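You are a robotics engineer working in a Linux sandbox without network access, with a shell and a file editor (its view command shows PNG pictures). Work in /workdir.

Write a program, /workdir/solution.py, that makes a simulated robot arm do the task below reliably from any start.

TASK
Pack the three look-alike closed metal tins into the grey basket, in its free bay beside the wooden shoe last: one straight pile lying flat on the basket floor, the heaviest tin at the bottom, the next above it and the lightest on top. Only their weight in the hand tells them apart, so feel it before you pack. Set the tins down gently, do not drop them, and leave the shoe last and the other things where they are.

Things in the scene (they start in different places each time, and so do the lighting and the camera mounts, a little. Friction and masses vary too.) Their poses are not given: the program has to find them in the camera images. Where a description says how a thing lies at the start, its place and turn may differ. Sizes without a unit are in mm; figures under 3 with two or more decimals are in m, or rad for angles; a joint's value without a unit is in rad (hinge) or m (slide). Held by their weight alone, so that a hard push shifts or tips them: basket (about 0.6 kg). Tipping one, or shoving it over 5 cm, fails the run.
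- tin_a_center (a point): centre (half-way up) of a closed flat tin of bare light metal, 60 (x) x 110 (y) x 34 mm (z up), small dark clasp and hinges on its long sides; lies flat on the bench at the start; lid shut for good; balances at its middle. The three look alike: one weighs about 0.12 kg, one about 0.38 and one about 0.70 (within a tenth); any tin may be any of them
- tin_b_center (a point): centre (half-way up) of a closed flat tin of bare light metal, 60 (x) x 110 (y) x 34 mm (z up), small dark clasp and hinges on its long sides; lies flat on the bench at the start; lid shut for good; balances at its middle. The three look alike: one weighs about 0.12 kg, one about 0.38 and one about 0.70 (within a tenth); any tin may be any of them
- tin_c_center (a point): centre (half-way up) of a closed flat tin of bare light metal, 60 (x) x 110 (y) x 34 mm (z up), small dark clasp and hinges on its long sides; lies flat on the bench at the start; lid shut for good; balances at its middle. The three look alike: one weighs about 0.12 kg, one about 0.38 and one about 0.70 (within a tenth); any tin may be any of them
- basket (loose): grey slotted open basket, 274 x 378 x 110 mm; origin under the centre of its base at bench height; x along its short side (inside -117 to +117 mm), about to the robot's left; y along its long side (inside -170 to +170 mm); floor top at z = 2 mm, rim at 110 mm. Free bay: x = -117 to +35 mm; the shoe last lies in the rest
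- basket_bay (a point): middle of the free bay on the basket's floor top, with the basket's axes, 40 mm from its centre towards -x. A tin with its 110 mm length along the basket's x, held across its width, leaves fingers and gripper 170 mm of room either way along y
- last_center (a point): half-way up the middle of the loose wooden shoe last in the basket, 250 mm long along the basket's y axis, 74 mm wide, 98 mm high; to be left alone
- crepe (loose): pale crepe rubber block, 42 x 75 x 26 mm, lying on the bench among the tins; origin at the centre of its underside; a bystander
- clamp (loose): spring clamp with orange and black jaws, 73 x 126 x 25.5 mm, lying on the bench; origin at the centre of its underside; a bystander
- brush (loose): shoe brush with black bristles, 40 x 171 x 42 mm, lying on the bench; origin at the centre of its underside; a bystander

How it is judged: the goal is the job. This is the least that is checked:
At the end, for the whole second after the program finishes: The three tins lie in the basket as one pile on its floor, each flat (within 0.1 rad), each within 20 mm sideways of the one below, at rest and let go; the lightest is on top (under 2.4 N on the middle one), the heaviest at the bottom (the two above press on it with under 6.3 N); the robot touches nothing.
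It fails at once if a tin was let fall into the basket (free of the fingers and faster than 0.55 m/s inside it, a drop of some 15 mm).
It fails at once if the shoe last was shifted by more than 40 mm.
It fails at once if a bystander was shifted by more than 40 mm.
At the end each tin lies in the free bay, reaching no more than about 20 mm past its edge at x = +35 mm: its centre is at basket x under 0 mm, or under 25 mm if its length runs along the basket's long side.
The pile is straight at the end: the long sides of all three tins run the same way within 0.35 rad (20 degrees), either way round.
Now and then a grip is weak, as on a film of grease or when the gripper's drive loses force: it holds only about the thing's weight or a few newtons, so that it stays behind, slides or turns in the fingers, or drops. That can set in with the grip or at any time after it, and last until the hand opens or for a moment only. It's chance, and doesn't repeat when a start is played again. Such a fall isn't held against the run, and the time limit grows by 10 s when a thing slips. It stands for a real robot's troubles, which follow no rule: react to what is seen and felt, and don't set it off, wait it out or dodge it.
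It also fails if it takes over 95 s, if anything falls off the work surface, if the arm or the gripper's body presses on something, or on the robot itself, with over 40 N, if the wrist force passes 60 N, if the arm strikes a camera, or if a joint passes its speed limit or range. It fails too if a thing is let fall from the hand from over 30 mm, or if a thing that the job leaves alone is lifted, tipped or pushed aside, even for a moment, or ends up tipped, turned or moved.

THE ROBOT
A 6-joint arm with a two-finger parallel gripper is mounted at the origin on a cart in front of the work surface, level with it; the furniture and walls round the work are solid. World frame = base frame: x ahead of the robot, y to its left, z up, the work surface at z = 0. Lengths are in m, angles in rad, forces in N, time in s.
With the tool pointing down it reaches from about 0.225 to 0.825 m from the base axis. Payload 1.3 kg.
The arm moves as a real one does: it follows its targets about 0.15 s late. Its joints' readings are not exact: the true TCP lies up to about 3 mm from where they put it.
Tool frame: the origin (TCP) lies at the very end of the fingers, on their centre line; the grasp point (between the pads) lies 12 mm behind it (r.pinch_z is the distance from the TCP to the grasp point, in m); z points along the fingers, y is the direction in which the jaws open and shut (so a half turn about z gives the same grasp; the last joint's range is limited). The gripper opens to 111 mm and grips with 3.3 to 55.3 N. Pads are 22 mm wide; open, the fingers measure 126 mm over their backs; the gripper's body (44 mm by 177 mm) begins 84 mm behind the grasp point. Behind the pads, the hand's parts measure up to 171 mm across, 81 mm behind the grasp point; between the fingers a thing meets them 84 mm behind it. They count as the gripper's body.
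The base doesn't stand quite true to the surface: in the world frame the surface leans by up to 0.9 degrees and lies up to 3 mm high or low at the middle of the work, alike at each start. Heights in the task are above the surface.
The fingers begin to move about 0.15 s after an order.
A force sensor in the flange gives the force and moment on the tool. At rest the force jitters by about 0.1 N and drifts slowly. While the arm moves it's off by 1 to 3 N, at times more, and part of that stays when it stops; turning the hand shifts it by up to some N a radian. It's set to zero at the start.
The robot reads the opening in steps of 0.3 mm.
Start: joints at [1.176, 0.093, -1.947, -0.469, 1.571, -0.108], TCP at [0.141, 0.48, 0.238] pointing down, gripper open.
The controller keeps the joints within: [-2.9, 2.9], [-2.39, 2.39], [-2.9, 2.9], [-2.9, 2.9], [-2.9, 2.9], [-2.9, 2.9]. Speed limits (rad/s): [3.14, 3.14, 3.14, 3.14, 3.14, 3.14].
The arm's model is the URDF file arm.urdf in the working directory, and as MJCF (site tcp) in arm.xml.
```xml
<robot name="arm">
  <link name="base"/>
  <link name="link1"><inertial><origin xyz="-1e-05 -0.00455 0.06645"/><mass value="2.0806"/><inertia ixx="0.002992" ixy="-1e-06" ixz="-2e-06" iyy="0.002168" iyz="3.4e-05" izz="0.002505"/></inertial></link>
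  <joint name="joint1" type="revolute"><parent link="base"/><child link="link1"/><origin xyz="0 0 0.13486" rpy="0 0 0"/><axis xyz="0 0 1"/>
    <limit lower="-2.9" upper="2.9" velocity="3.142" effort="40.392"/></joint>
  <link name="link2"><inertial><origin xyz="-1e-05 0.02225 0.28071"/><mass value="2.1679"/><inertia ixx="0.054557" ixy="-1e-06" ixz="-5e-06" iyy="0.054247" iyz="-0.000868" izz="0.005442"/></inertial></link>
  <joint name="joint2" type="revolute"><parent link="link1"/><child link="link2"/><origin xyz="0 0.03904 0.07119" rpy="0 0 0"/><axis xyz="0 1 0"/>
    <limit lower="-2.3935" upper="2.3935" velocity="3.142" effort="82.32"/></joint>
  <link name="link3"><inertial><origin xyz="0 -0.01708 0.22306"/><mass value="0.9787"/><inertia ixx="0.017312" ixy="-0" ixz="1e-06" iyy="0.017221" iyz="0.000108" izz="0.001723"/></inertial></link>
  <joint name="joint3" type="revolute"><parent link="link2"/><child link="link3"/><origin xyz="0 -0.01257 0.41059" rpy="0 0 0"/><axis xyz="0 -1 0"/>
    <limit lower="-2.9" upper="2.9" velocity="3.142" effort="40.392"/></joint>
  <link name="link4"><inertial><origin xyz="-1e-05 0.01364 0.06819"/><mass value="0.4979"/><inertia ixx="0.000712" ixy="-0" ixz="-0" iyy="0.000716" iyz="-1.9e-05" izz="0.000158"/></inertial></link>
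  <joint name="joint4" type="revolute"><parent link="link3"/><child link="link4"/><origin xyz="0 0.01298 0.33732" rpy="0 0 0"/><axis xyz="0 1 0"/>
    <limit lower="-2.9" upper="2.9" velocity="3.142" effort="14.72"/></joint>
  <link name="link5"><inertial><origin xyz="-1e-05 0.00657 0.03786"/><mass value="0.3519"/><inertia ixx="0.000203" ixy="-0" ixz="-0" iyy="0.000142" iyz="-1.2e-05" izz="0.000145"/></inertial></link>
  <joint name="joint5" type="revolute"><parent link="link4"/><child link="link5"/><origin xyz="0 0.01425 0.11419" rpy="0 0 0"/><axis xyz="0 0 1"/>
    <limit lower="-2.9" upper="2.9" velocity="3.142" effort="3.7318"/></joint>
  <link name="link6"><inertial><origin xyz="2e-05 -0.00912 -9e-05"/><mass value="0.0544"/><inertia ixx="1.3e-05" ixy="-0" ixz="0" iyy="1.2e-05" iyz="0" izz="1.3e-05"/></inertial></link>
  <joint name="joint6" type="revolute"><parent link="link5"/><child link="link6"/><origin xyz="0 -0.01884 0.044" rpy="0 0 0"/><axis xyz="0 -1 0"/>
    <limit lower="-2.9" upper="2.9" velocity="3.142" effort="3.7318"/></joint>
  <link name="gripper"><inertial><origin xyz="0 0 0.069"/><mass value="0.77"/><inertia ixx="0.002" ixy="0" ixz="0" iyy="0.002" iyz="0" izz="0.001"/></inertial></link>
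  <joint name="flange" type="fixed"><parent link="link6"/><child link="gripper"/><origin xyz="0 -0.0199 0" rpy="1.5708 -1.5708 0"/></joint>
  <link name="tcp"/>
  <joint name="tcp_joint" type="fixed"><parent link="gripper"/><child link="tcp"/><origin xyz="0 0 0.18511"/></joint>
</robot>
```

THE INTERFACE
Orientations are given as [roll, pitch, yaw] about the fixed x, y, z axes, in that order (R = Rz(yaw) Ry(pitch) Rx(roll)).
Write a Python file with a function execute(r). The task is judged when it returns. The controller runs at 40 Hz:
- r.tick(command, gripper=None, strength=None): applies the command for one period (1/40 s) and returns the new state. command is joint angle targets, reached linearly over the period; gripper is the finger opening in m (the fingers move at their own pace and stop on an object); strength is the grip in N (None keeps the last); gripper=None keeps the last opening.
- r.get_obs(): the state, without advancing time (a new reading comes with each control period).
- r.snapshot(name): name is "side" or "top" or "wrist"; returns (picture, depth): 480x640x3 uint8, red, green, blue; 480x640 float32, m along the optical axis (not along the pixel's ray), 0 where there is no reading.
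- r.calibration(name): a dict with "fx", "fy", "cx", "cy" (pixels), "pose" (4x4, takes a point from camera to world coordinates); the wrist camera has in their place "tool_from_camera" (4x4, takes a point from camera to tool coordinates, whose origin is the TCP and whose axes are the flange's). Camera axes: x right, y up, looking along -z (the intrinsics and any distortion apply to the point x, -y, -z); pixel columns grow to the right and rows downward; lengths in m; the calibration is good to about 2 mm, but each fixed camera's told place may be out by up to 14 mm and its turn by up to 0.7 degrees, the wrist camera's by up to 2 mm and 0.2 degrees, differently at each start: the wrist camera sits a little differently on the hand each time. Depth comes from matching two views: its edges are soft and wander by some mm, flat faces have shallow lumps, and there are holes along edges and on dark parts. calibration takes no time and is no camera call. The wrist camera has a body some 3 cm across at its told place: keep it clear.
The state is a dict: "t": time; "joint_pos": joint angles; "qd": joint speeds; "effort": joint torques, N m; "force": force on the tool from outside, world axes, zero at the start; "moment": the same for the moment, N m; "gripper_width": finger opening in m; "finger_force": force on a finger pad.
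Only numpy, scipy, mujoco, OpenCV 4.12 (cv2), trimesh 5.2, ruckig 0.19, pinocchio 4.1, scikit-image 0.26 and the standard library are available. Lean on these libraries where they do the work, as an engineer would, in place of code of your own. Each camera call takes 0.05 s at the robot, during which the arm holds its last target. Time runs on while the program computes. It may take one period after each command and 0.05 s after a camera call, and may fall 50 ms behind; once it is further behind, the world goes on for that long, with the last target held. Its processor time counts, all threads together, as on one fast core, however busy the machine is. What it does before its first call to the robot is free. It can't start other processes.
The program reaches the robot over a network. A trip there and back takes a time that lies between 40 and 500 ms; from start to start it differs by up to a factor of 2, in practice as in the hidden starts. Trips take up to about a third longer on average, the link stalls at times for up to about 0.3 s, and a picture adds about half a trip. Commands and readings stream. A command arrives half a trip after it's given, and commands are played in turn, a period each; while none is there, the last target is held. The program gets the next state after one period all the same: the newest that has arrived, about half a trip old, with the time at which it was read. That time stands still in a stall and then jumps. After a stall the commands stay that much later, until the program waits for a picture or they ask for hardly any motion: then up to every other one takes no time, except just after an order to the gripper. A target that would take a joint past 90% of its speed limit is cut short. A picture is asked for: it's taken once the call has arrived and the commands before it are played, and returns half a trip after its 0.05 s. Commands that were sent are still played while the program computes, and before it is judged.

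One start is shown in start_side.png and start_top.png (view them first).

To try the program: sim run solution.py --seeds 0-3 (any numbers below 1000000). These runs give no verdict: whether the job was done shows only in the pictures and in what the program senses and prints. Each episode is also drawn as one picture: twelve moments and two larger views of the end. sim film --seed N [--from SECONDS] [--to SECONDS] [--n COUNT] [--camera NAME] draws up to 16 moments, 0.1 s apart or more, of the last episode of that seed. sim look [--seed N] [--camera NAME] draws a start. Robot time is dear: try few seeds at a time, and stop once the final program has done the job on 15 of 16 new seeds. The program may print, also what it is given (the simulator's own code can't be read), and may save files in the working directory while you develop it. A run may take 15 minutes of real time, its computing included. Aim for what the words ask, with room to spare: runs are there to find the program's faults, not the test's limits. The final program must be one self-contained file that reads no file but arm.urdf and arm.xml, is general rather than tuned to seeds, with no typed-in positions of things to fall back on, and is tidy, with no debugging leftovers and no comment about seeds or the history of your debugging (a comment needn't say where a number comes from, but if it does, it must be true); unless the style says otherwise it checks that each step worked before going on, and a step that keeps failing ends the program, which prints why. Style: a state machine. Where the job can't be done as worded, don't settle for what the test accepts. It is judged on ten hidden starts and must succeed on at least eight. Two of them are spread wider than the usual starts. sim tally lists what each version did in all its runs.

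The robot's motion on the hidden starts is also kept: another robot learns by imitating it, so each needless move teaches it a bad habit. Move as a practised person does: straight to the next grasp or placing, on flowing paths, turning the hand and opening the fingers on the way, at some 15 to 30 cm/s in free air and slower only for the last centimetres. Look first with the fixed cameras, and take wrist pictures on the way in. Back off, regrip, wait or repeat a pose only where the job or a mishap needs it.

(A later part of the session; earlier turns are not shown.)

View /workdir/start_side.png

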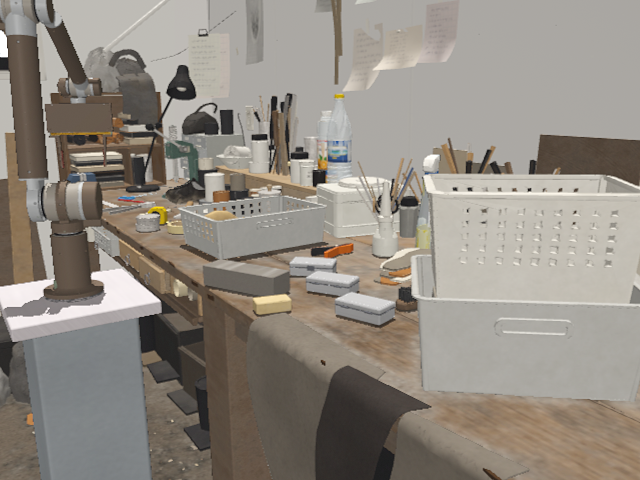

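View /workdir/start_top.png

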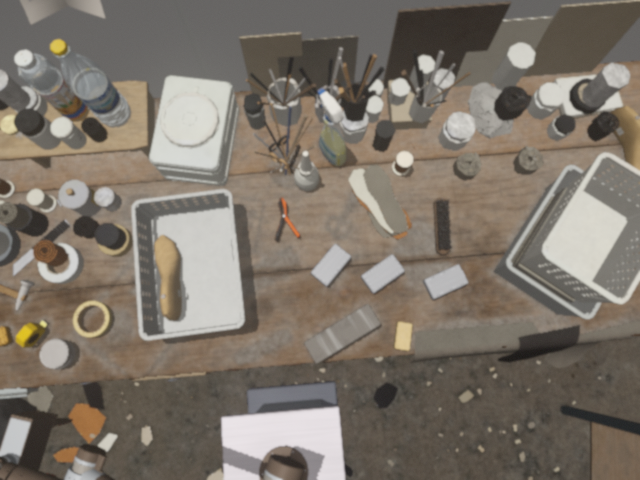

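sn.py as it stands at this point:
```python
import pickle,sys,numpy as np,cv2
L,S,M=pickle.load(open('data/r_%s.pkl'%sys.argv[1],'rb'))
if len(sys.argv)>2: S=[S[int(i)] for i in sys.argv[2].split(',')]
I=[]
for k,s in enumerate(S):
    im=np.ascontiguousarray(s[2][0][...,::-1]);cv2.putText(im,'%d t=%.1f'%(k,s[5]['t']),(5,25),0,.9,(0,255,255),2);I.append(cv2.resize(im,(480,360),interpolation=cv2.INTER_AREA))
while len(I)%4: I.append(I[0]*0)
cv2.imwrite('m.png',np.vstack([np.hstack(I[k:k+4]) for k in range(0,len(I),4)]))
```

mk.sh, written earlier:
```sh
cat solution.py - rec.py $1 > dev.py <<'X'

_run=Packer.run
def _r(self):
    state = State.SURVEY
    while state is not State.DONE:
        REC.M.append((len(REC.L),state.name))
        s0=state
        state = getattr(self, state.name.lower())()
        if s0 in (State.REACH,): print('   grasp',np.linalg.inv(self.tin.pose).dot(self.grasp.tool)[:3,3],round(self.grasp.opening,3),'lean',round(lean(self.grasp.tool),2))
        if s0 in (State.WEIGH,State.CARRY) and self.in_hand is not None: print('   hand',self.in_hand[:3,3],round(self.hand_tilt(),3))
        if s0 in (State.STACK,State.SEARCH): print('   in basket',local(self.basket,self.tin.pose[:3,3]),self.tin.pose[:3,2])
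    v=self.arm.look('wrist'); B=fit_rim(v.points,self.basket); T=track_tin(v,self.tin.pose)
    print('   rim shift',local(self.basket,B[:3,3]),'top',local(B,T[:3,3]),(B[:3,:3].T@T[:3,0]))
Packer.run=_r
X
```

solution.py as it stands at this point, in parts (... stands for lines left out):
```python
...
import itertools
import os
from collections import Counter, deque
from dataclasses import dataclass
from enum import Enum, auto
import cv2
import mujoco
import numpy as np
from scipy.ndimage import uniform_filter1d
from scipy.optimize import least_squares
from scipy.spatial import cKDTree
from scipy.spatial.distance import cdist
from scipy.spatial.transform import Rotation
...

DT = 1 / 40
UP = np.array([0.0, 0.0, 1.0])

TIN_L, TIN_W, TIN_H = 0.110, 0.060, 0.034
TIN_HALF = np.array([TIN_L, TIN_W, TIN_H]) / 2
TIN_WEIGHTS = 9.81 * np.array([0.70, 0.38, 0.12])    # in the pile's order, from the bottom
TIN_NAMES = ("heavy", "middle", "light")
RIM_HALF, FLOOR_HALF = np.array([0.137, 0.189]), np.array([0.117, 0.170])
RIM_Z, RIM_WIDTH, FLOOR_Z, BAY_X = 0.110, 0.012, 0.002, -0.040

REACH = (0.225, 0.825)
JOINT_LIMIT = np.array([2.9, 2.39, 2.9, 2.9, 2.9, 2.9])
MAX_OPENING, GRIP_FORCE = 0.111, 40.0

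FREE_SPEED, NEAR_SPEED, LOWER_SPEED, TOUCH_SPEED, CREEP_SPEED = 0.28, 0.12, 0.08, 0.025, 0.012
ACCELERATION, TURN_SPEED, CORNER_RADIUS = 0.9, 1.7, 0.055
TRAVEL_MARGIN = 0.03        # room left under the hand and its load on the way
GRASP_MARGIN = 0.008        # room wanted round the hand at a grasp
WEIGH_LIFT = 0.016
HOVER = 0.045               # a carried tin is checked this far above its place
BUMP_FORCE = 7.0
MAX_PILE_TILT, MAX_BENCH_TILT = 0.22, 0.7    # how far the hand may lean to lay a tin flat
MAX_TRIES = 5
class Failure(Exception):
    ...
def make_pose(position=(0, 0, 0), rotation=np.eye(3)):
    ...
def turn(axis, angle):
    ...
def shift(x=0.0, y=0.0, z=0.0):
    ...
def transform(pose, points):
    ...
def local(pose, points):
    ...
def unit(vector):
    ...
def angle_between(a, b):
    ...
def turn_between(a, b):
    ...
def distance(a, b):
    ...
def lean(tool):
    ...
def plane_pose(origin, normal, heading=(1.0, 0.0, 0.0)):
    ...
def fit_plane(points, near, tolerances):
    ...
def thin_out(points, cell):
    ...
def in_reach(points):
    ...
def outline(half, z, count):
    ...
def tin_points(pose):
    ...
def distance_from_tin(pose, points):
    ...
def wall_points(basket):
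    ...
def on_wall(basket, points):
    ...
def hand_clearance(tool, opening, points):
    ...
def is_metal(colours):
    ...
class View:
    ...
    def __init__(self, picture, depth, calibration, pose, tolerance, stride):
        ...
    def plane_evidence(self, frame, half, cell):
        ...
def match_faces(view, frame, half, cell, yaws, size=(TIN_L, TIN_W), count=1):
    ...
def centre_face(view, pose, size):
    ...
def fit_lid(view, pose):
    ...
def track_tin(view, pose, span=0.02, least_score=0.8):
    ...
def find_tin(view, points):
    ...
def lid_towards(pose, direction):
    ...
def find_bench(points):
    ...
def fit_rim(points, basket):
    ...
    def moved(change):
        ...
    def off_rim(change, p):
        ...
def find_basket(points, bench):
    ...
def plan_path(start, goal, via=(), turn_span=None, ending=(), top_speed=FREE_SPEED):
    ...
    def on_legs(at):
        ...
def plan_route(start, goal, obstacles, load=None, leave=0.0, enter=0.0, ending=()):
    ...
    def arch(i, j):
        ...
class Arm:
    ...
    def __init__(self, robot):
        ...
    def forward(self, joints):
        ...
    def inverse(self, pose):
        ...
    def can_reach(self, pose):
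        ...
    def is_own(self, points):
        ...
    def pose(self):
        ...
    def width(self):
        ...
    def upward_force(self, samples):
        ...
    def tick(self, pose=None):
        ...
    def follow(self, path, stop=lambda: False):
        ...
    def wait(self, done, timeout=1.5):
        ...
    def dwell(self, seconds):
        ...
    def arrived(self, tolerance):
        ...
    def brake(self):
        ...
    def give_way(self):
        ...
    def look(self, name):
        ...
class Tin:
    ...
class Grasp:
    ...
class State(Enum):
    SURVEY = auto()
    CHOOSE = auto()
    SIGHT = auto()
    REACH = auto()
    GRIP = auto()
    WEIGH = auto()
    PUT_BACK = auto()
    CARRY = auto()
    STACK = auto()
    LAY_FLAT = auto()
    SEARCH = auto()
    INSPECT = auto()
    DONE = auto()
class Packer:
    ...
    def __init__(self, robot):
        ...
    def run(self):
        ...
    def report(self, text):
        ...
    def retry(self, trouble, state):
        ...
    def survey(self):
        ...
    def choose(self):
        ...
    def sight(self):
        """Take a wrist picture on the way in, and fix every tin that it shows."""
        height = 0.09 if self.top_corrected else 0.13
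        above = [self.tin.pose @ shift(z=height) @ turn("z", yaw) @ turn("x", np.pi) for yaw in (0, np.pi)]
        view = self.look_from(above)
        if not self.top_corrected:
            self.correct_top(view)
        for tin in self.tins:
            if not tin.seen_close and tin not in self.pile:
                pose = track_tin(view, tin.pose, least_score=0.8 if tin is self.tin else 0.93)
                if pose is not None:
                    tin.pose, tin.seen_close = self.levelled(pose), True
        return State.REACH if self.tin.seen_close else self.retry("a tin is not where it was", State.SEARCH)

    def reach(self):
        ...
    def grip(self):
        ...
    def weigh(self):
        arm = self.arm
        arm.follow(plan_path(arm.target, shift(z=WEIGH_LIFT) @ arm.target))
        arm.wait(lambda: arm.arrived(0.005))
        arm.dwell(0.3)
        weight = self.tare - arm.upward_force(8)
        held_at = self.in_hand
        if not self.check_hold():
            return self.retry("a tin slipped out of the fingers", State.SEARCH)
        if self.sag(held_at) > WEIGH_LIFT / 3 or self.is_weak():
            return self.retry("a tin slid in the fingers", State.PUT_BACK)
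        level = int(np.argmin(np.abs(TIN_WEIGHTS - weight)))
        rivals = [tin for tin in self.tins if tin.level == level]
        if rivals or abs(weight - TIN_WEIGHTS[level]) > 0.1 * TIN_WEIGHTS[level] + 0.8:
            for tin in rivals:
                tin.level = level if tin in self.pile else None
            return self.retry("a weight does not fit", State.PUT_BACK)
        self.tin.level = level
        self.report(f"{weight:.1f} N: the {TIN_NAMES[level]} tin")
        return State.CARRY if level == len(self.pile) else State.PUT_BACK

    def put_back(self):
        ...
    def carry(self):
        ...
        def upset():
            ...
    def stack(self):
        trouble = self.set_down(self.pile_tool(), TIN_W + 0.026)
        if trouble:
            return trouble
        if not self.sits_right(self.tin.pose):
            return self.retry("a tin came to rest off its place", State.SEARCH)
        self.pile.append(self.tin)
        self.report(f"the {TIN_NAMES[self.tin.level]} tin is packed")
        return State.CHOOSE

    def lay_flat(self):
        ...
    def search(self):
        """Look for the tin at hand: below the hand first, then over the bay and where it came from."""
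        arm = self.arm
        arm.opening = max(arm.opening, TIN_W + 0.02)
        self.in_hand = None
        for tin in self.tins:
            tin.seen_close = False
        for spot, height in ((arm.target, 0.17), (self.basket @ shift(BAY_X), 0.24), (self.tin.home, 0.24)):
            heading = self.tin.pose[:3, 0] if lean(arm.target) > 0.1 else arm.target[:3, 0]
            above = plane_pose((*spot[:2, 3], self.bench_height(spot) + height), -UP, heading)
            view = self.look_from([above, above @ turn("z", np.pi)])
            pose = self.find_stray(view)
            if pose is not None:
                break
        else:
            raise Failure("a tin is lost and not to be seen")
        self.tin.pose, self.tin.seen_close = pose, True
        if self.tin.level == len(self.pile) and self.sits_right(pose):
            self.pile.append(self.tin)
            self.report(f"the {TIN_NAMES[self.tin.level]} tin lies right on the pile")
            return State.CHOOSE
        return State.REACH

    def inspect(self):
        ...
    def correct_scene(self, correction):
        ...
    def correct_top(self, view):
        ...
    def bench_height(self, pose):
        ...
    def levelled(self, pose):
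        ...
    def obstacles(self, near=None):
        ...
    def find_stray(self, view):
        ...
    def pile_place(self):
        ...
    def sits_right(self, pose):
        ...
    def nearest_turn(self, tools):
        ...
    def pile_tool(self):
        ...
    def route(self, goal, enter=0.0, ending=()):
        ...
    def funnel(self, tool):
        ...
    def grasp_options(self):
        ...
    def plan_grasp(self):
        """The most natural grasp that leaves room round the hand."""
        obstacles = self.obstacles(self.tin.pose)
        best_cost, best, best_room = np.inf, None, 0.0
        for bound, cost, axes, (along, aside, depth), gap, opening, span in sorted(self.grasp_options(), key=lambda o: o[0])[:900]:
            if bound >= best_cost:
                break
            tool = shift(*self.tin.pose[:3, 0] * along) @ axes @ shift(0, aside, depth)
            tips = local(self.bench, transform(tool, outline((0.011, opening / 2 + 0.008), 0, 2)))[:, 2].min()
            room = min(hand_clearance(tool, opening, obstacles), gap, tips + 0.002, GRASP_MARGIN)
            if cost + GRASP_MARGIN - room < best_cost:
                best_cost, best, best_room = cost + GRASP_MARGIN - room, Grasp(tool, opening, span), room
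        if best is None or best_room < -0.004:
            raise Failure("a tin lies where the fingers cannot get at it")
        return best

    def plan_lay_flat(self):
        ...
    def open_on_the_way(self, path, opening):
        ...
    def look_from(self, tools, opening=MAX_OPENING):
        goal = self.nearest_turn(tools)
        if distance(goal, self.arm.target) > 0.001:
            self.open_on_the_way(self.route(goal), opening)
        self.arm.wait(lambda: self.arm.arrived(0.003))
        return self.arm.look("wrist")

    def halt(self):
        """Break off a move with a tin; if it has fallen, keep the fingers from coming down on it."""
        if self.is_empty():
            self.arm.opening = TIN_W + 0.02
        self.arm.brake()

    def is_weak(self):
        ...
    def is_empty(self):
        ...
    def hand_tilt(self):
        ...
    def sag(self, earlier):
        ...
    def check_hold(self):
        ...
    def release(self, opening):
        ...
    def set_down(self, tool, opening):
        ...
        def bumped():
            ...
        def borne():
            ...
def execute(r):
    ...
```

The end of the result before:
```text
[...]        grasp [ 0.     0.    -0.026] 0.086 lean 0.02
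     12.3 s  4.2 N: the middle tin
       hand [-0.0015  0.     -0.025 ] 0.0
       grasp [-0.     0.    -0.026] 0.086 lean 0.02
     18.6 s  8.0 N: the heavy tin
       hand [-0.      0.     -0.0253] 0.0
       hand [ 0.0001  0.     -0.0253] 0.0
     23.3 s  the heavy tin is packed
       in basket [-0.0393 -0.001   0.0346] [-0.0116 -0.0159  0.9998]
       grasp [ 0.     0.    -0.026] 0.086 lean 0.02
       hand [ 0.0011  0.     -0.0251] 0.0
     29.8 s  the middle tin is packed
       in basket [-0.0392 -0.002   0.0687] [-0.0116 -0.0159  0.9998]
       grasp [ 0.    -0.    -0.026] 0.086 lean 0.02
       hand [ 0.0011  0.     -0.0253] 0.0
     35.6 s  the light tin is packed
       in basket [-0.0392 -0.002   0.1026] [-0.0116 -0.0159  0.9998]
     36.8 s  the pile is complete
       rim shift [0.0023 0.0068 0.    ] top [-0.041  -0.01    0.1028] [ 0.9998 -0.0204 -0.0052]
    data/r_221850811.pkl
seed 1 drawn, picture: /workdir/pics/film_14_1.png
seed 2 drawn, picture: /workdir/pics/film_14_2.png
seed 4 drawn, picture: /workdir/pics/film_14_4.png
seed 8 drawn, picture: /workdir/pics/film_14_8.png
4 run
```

```bash
cd /workdir; python3 pl.py 221861793 221850811
```

View /workdir/m.png

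View /workdir/pics/film_14_8.png

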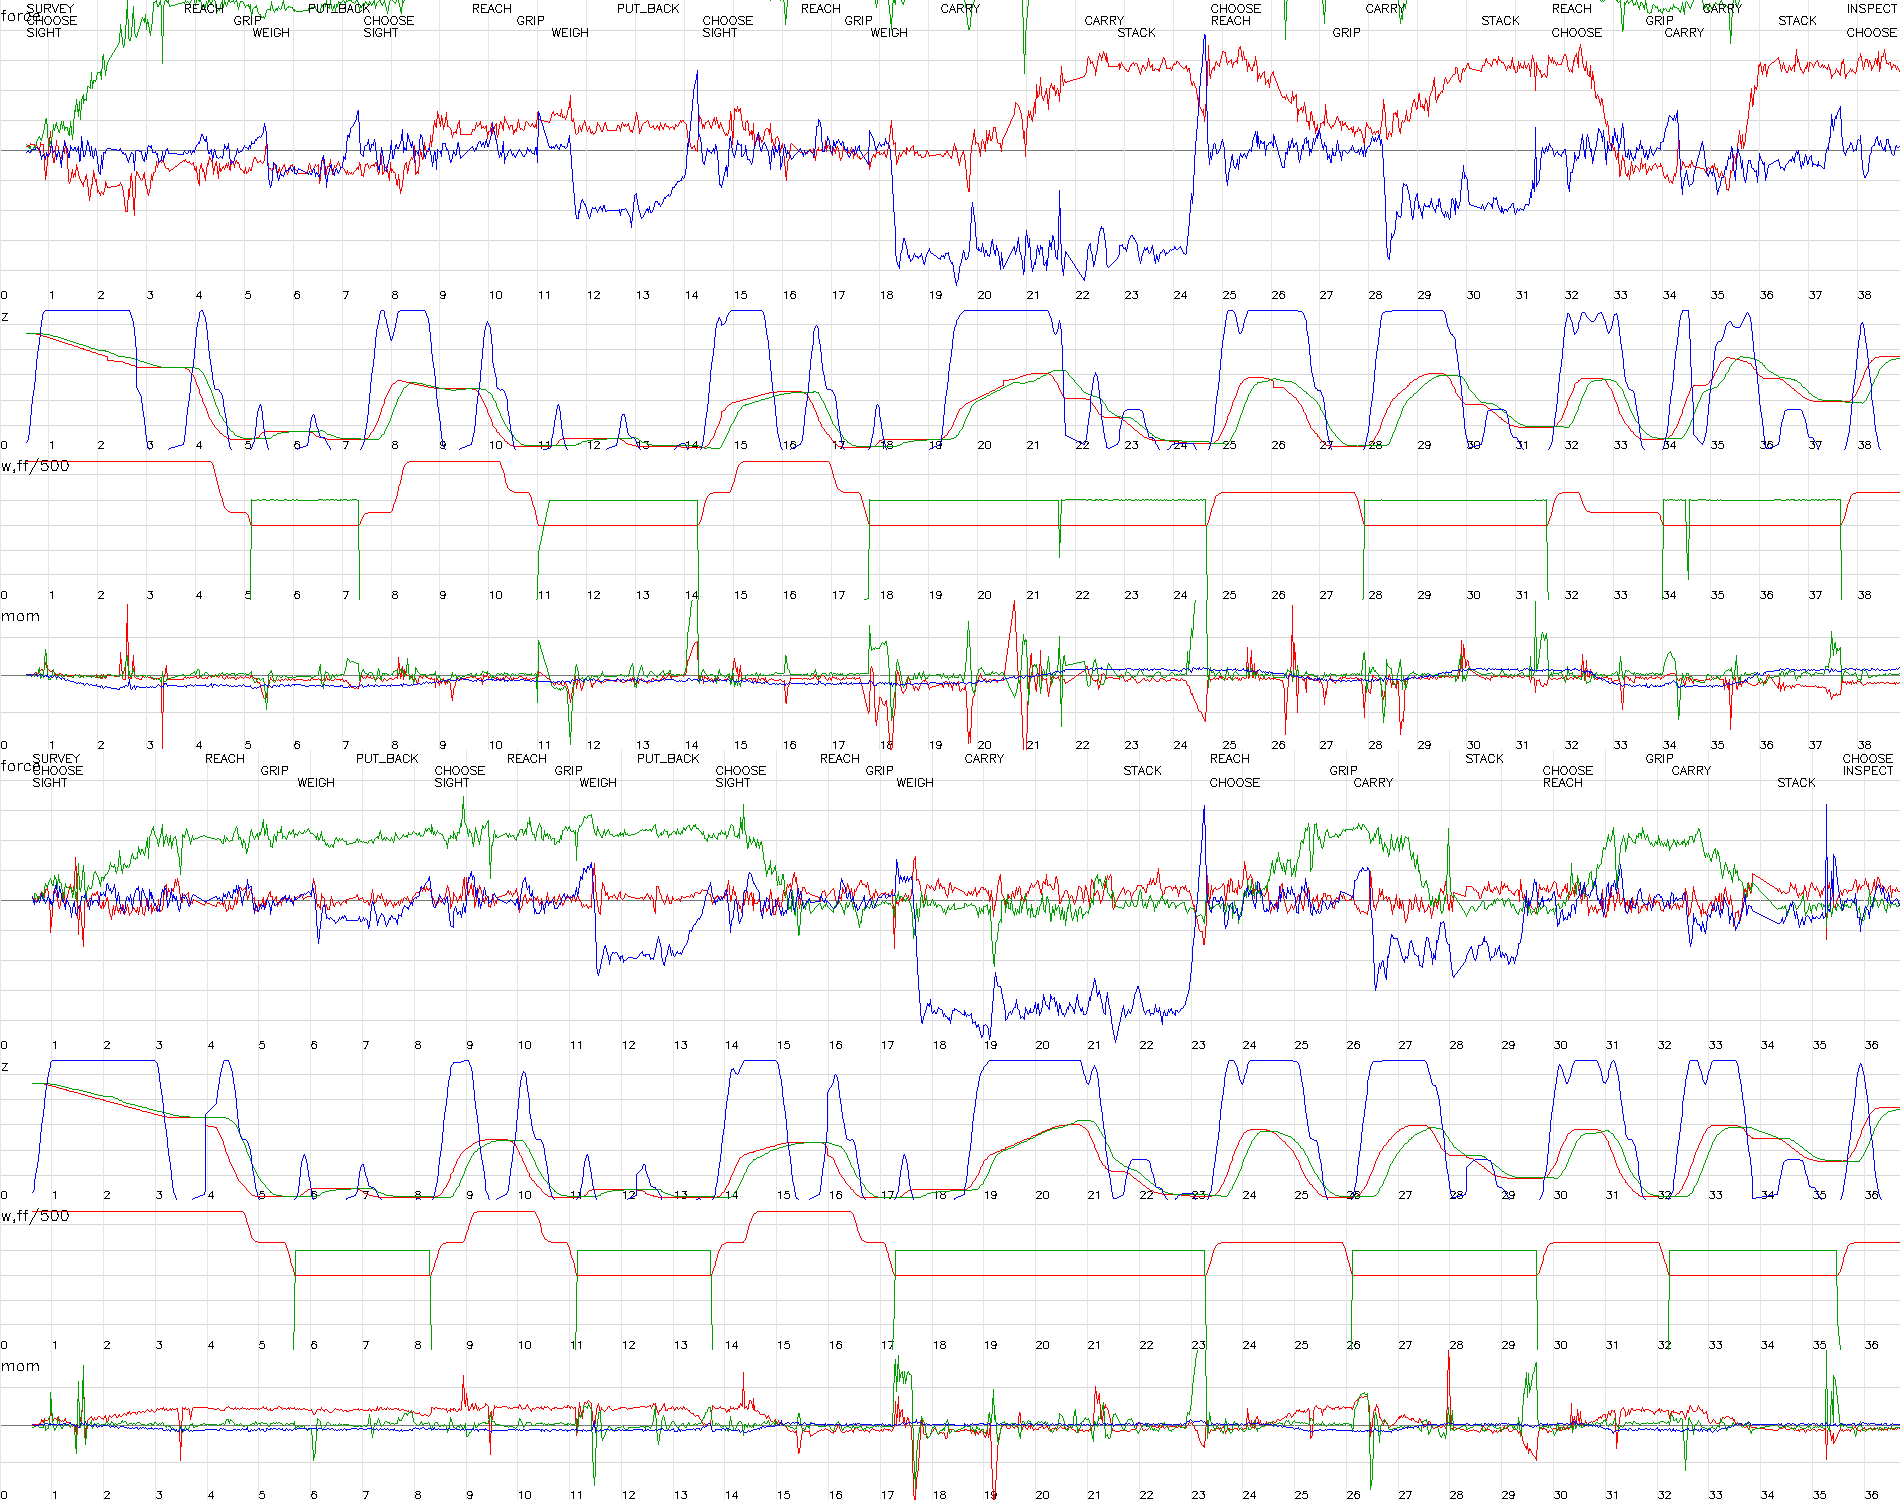

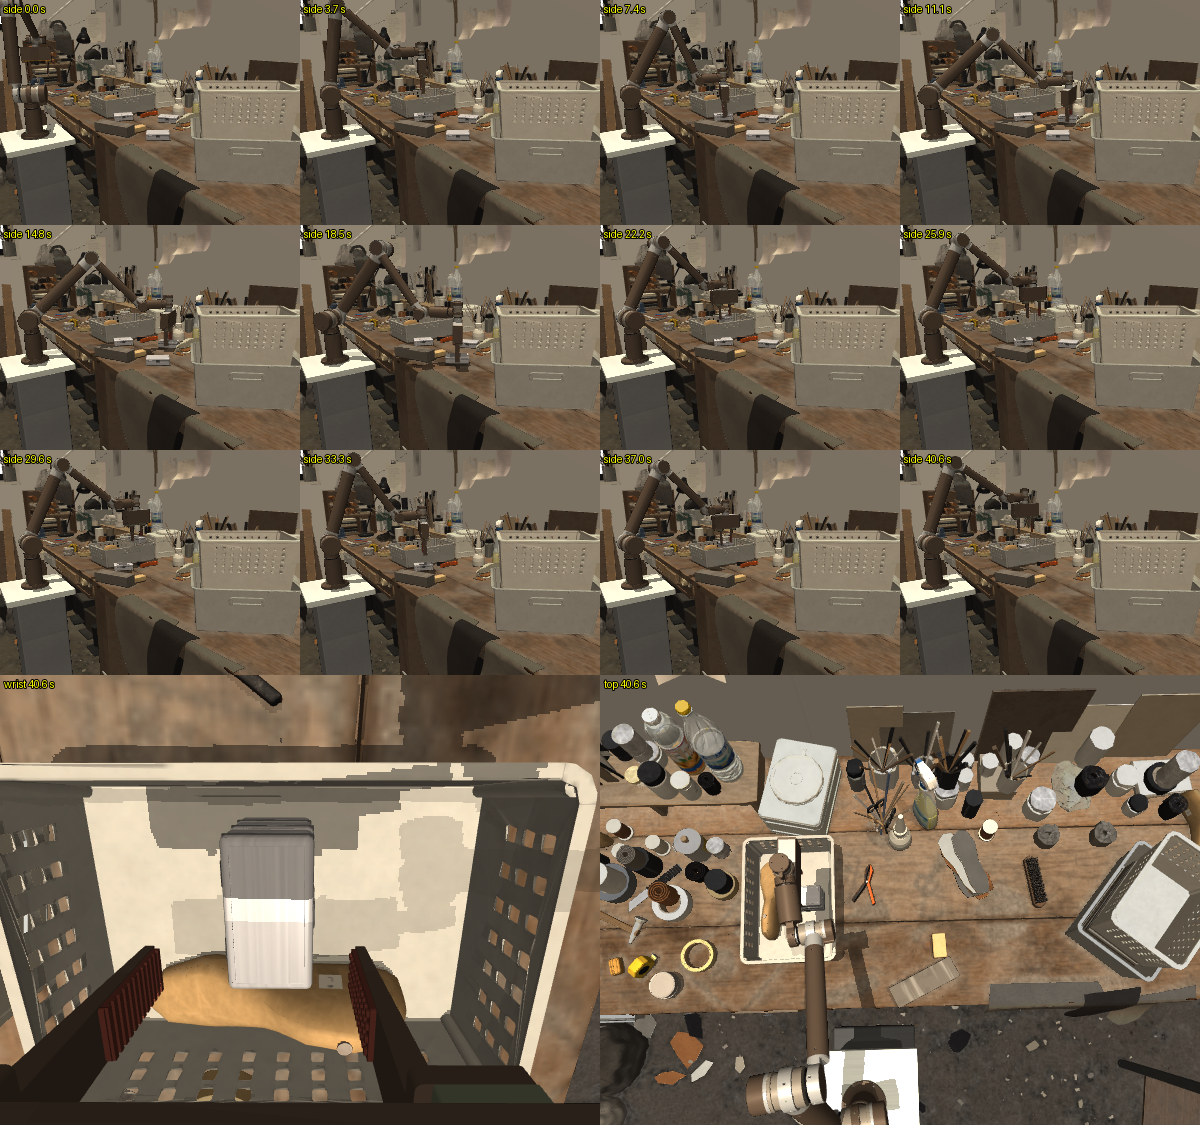

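```bash
cd /workdir; python3 - <<'E'
s=open('solution.py').read()
def rep(a,b):
    global s
    assert s.count(a)==1,(s.count(a),a)
    s=s.replace(a,b)
rep("0.9, 1.7, 0.055","0.9, 1.4, 0.055")
rep('''TIN_NAMES =''','''WEIGHT_BOUNDS = (0.9 * TIN_WEIGHTS[:-1] + 1.1 * TIN_WEIGHTS[1:]) / 2
TIN_NAMES =''')
rep("level = int(np.argmin(np.abs(TIN_WEIGHTS - weight)))","level = int(np.sum(weight < WEIGHT_BOUNDS))")
rep("abs(weight - TIN_WEIGHTS[level]) > 0.1 * TIN_WEIGHTS[level] + 0.8:","np.abs(weight - WEIGHT_BOUNDS).min() < 0.3:")
rep("MAX_OPENING, GRIP_FORCE = 0.111, 40.0","MAX_OPENING, USUAL_OPENING, GRIP_FORCE = 0.111, 0.086, 40.0")
rep("height = 0.09 if self.top_corrected else 0.13","height, opening = (0.09, USUAL_OPENING) if self.top_corrected else (0.13, MAX_OPENING)")
rep("view = self.look_from(above)\n","view = self.look_from(above, opening)\n")
rep("TIN_W + 0.026)","USUAL_OPENING)")
s=s.replace("TIN_W + 0.02)","USUAL_OPENING)").replace("opening = TIN_W + 0.02\n","opening = USUAL_OPENING\n")
rep("self.arm.wait(lambda: self.arm.arrived(0.003))","self.arm.wait(lambda: self.arm.arrived(0.003) and self.arm.width > opening - 0.01)")
rep('''        for bound, cost, axes, (along, aside, depth), gap, opening, span in sorted(self.grasp_options(), key=lambda o: o[0])[:900]:''','''        for bound, cost, axes, (along, aside, depth), gap, opening, span in sorted(self.grasp_options(), key=lambda o: o[0]):''')
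open('solution.py','w').write(s)
E
cat > inj.py <<'E'

_init=Packer.__init__
def _i(self,robot):
    _init(self,robot); P=self; tick=robot.tick; st=dict(n=0,done=set())
    def t(q,gripper=None,strength=None):
        if st['n']>0:
            st['n']-=1; gripper=0.064
        elif P.in_hand is not None and REC.M[-1][1] in('CARRY','STACK') and len(P.pile) in PLAN and len(P.pile) not in st['done']:
            p=local(P.basket,P.arm.target[:3,3]); x,z=PLAN[len(P.pile)]
            if p[0]>x and (p[2]<z or z>1) and (p[2]>.08 or z<1):
                st['done'].add(len(P.pile)); st['n']=7; print('   INJECT',p,P.arm.state['t'])
        return tick(q,gripper=gripper,strength=strength)
    robot.tick=t
Packer.__init__=_i
E
mkinj(){ sh mk.sh inj.py; echo "PLAN=$2" >> dev.py; mv dev.py $1; }
mkinj devA.py "{0:(-.30,9),1:(-.07,9)}"; mkinj devB.py "{0:(-.17,9),2:(-.14,9)}"
sim run devA.py --seeds 10 & sim run devB.py --seeds 11; wait
```

```text
seed 11: ran (44.83 s, 5.12 s of it while the program computed)
  peaks (forces smoothed over 0.04 s; joint_speed as a share of its limit): {'wrist_N': 29.66, 'joint_speed': 0.46}
  printed:
       grasp [-0.     0.    -0.026] 0.086 lean 0.02
      6.9 s  4.3 N: the middle tin
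       hand [ 0.0007  0.     -0.0224] 0.0
       grasp [ 0.     0.    -0.026] 0.086 lean 0.02
     12.8 s  6.9 N: the heavy tin
       hand [ 0.001   0.     -0.0252] 0.0
       INJECT [-0.1658 -0.0396  0.1499] 14.1917
     14.9 s  a tin slipped out of the fingers
       hand [ 0.001   0.     -0.0252] 0.0
       in basket [ 0.0449 -0.1742  0.0192] [-0.9859  0.1397  0.0922]
       grasp [ 0.    -0.012 -0.001] 0.092 lean 0.09
     18.9 s  the fingers did not close on the tin
       in basket [-0.1485 -0.051   0.0249] [-0.1622 -0.9698  0.1821]
       grasp [-0.0016  0.0119 -0.017 ] 0.06 lean 0.18
     23.0 s  the fingers did not close on the tin
       in basket [-0.1839  0.0039  0.0653] [0.3393 0.9406 0.0141]
       grasp [-0.0074  0.     -0.0222] 0.086 lean 0.6
     30.9 s  a tin had to be laid down again
       in basket [-0.3229 -0.0477  0.0331] [-0.0145 -0.0063  0.9999]
     34.0 s  the hand met something on its way down
       grasp [ 0.    -0.    -0.026] 0.076 lean 0.02
       in basket [-0.3797  0.1259  0.0241] [0.888  0.4598 0.0113]
       grasp [ 0.001 -0.012 -0.033] 0.092 lean 0.01
     38.4 s  the fingers did not close on the tin
       in basket [-0.4329 -0.17    0.0257] [-0.2978 -0.5993  0.7431]
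    Stopped: a tin lies where the fingers cannot get at it.
    data/r_221998998.pkl
seed 11 drawn, picture: /workdir/pics/film_15_11.png
1 run
seed 10: ran (60.13 s, 1.12 s of it while the program computed)
  peaks (forces smoothed over 0.04 s; joint_speed as a share of its limit): {'wrist_N': 9.2, 'joint_speed': 0.59}
  printed:
       grasp [ 0.    -0.    -0.026] 0.086 lean 0.01
      6.9 s  4.1 N: the middle tin
       hand [-0.0013  0.     -0.0254] 0.0
       grasp [ 0.     0.    -0.026] 0.086 lean 0.01
     12.7 s  0.9 N: the light tin
       hand [-0.0031  0.     -0.025 ] 0.0
       grasp [ 0.     0.    -0.026] 0.086 lean 0.01
     18.8 s  7.2 N: the heavy tin
       hand [-0.0002  0.     -0.0252] 0.0
       INJECT [-0.294  -0.0094  0.1389] 20.4583
     21.1 s  a tin slipped out of the fingers
       hand [-0.0002  0.     -0.0252] 0.0
       in basket [-0.3079 -0.0639  0.0349] [ 0.0686 -0.0279  0.9973]
       grasp [-0.    -0.01  -0.026] 0.106 lean 0.07
       hand [-0.0022  0.     -0.0235] 0.0
     27.9 s  the heavy tin is packed
       in basket [-0.0414 -0.0025  0.0378] [-0.0101 -0.0087  0.9999]
     30.3 s  a tin is not where it was
       in basket [-0.1795  0.0253  0.0344] [-0.0101 -0.0087  0.9999]
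       grasp [ 0.     0.    -0.012] 0.066 lean 0.01
       INJECT [-0.0697  0.0024  0.1587] 34.55
     35.2 s  a tin slipped out of the fingers
       hand [-0.     0.    -0.012] 0.0
       in basket [-0.0552 -0.0007  0.0664] [ 0.8661 -0.4963  0.0603]
       grasp [-0.0001 -0.012  -0.017 ] 0.06 lean 0.06
     42.0 s  a tin had to be laid down again
       in basket [-0.318  -0.0642  0.0339] [-0.0101 -0.0087  0.9999]
       grasp [-0.     0.    -0.026] 0.086 lean 0.01
       hand [-0.0016  0.     -0.0245] 0.0
     49.3 s  the middle tin is packed
       in basket [-0.0455 -0.0033  0.0693] [-0.0101 -0.0087  0.9999]
       grasp [ 0.     0.    -0.026] 0.086 lean 0.01
       hand [-0.0024  0.     -0.025 ] 0.0
     57.2 s  the light tin is packed
       in basket [-0.0451 -0.0043  0.1037] [-0.0101 -0.0087  0.9999]
     58.6 s  the pile is complete
       rim shift [ 0.0002 -0.0006  0.    ] top [-0.045 -0.004  0.104] [ 0.9998 -0.0212  0.0027]
    data/r_222022922.pkl
seed 10 drawn, picture: /workdir/pics/film_16_10.png
1 run
```

```bash
cd /workdir; python3 sn.py 222022922 5,7,9,10,11,12,13,14; mv m.png m2.png; python3 sn.py 221998998
```

View /workdir/m.png

View /workdir/m2.png

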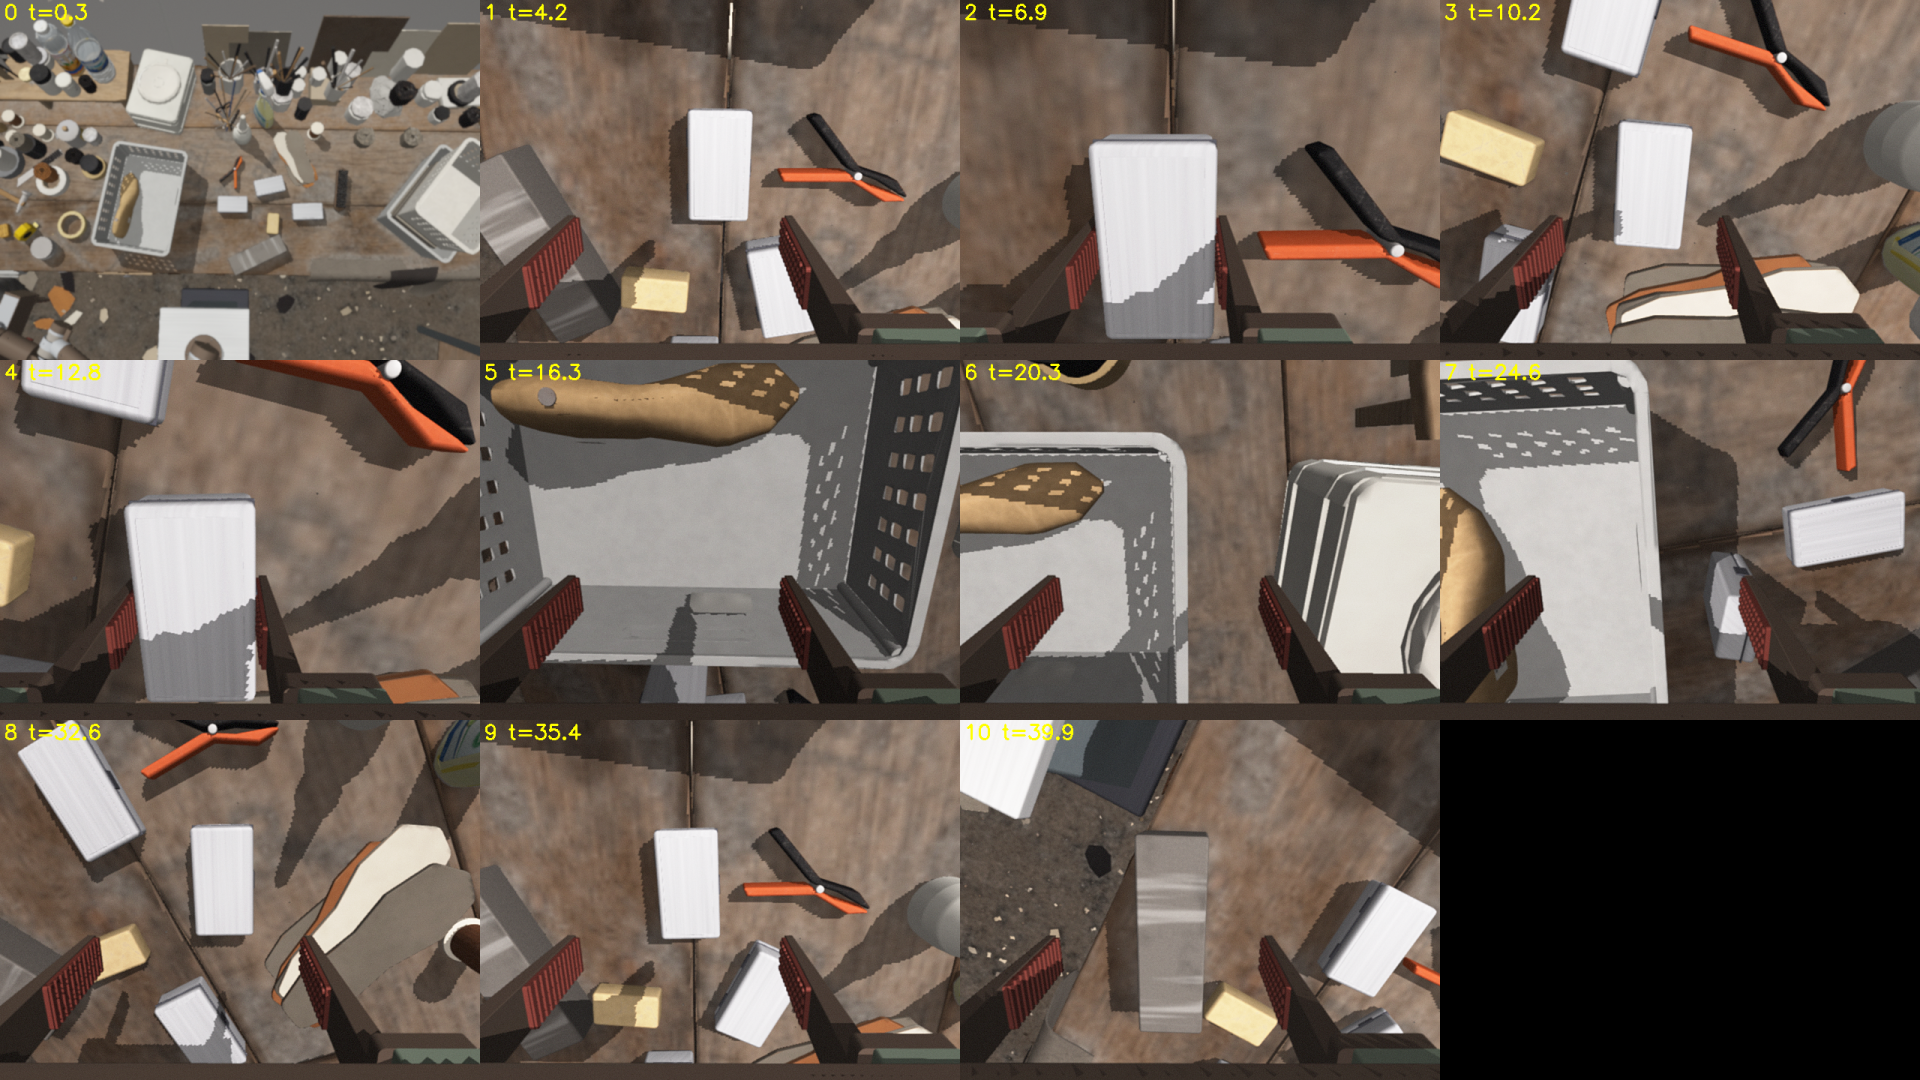

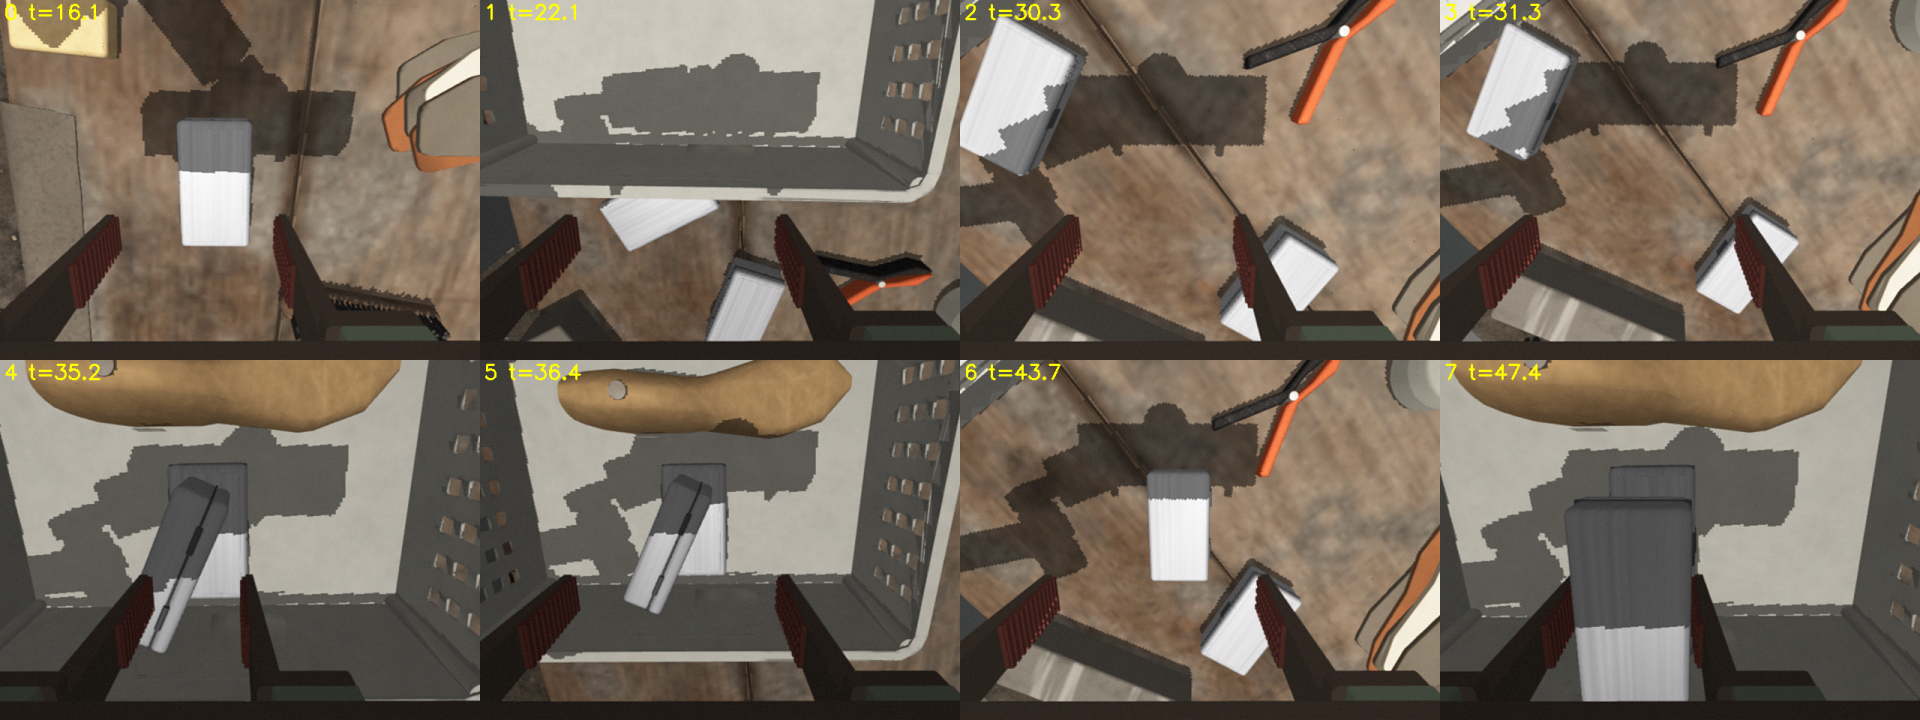

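```bash
cd /workdir; cp solution.py v1.py; cat > replay.py <<'E'
import pickle,sys,copy,numpy as np,importlib
np.set_printoptions(precision=4,suppress=True,linewidth=150)
class Replay:
    def __init__(s,f):
        s.L,s.S,s.M=pickle.load(open('data/r_%s.pkl'%f,'rb'));s.i=0;s.k=0;s.o=s.S[0][4]
    def get_obs(s): return s.o
    def tick(s,q,gripper=None,strength=None):
        s.o=s.L[s.i][3];s.i+=1;return s.o
    def snapshot(s,n):
        x=s.S[s.k];s.k+=1;s.o=x[5];s.c=x[3];return x[2]
    def calibration(s,n): return s.c
if __name__=='__main__':
    import v1
    cases=[]
    fs=v1.Packer.find_stray
    def hook(self,view):
        cases.append(dict(name=(f,R.k-1),snap=R.S[R.k-1],tool=view.tool,bench=self.bench,basket=self.basket,clutter=self.clutter,tins=[(t.pose,t.home,t.level) for t in self.tins],cur=self.tins.index(self.tin),pile=[self.tins.index(t) for t in self.pile]))
        p=fs(self,view);print(R.k-1,'cur',cases[-1]['cur'],'basket',self.basket[:2,3],'found',None if p is None else p[:3,3],[t.pose[:3,3] for t in self.tins]);return p
    v1.Packer.find_stray=hook
    for f in ('221998998','222022922'):
        R=Replay(f);v1.execute(R)
    pickle.dump(cases,open('cases.pkl','wb'))
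    c=cases[0];s=c['snap'];v=v1.View(*s[2],s[3],c['tool']@s[3]['tool_from_camera'],.004,2)
    p=v1.local(c['basket'],v.points)
    for z in np.arange(.01,.12,.01):
        q=p[abs(p[:,2]-z)<.003]
        f=lambda a:np.percentile(a,[3,50,97]) if len(a) else None
        print(round(z,2),f(q[(abs(q[:,1])<.12)&(q[:,0]<-.1)&(q[:,0]>-.15),0]),f(q[(abs(q[:,0])<.08)&(q[:,1]<-.15)&(q[:,1]>-.2),1]),f(q[(abs(q[:,0])<.08)&(q[:,1]>.15)&(q[:,1]<.2),1]))
E
python3 replay.py; python3 pl.py 221998998:13:45
```

View /workdir/m.png

```text
  6.9 s  4.3 N: the middle tin
 12.8 s  6.9 N: the heavy tin
 14.9 s  a tin slipped out of the fingers
5 cur 0 basket [0.5358 0.2343] found [0.7142 0.2545 0.0235] [array([ 0.6031, -0.2293,  0.0329]), array([ 0.5103, -0.3695,  0.0314]), array([ 0.5305, -0.0909,  0.0335])]
 18.9 s  the fingers did not close on the tin
6 cur 0 basket [0.5385 0.2304] found [0.5681 0.076  0.026 ] [array([0.7142, 0.2545, 0.0235]), array([ 0.5103, -0.3695,  0.0314]), array([ 0.5305, -0.0909,  0.0335])]
 23.0 s  the fingers did not close on the tin
7 cur 0 basket [0.5341 0.2314] found [0.5039 0.0494 0.0653] [array([0.5681, 0.076 , 0.026 ]), array([ 0.5103, -0.3695,  0.0314]), array([ 0.5328, -0.0891,  0.0324])]
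 30.9 s  a tin had to be laid down again
8 cur 0 basket [0.5341 0.2314] found [ 0.5362 -0.0952  0.0326] [array([ 0.6036, -0.2259,  0.0497]), array([ 0.5103, -0.3695,  0.0314]), array([ 0.5362, -0.0953,  0.033 ])]
 34.0 s  the hand met something on its way down
9 cur 0 basket [0.5341 0.2314] found [ 0.3565 -0.1274  0.0208] [array([ 0.5362, -0.0952,  0.0326]), array([ 0.5103, -0.3695,  0.0314]), array([ 0.5367, -0.0948,  0.0329])]
 38.4 s  the fingers did not close on the tin
10 cur 0 basket [0.5341 0.2314] found [ 0.6422 -0.221   0.0259] [array([ 0.3565, -0.1274,  0.0208]), array([ 0.5103, -0.3695,  0.0314]), array([ 0.5335, -0.0959,  0.0354])]
Stopped: a tin lies where the fingers cannot get at it.
  6.9 s  4.1 N: the middle tin
 12.7 s  0.9 N: the light tin
 18.8 s  7.2 N: the heavy tin
 21.1 s  a tin slipped out of the fingers
7 cur 0 basket [0.4923 0.2213] found [ 0.5308 -0.091   0.0336] [array([ 0.4604, -0.4377,  0.0306]), array([ 0.5228, -0.2288,  0.0319]), array([ 0.511 , -0.0815,  0.0326])]
 27.9 s  the heavy tin is packed
 30.3 s  a tin is not where it was
10 cur 2 basket [0.4923 0.2213] found [0.4523 0.0442 0.0335] [array([0.4911, 0.1795, 0.0385]), array([ 0.5228, -0.2288,  0.0319]), array([ 0.511 , -0.0815,  0.0326])]
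 35.2 s  a tin slipped out of the fingers
12 cur 2 basket [0.4927 0.2258] found [0.4885 0.1701 0.0669] [array([0.4911, 0.1795, 0.0385]), array([ 0.5228, -0.2288,  0.0319]), array([0.4523, 0.0442, 0.0335])]
 42.0 s  a tin had to be laid down again
13 cur 2 basket [0.4927 0.2258] found [ 0.5315 -0.0965  0.0326] [array([0.4911, 0.1795, 0.0385]), array([ 0.5228, -0.2288,  0.0319]), array([ 0.5123, -0.0806,  0.042 ])]
 49.3 s  the middle tin is packed
 57.2 s  the light tin is packed
 58.6 s  the pile is complete
0.01 [-0.1205 -0.1184 -0.1171] [-0.169  -0.1677 -0.1668] [0.1721 0.1735 0.1748]
0.02 [-0.1211 -0.1189 -0.1156] [-0.1701 -0.1688 -0.1678] [0.1731 0.1743 0.1759]
0.03 [-0.1217 -0.1199 -0.1122] [-0.1711 -0.1699 -0.1686] [0.1739 0.1752 0.1765]
0.04 [-0.123  -0.1209 -0.1127] [-0.1731 -0.1712 -0.1698] [0.1746 0.176  0.1778]
0.05 [-0.1237 -0.1221 -0.1139] [-0.1736 -0.1722 -0.1708] [0.1763 0.1771 0.1783]
0.06 [-0.125  -0.1238 -0.1154] [-0.1746 -0.1731 -0.1717] [0.177  0.1781 0.1796]
0.07 [-0.1262 -0.1248 -0.1233] [-0.1753 -0.1742 -0.1726] [0.1788 0.18   0.1814]
0.08 [-0.1274 -0.126  -0.1246] [-0.1767 -0.1751 -0.1731] [0.18   0.181  0.1821]
0.09 [-0.1284 -0.1269 -0.1255] [-0.1772 -0.1759 -0.1743] None
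0.1 [-0.1294 -0.1279 -0.1265] [-0.1783 -0.1773 -0.1759] None
0.11 [-0.1356 -0.1305 -0.1266] [-0.1845 -0.1796 -0.1761] None
```

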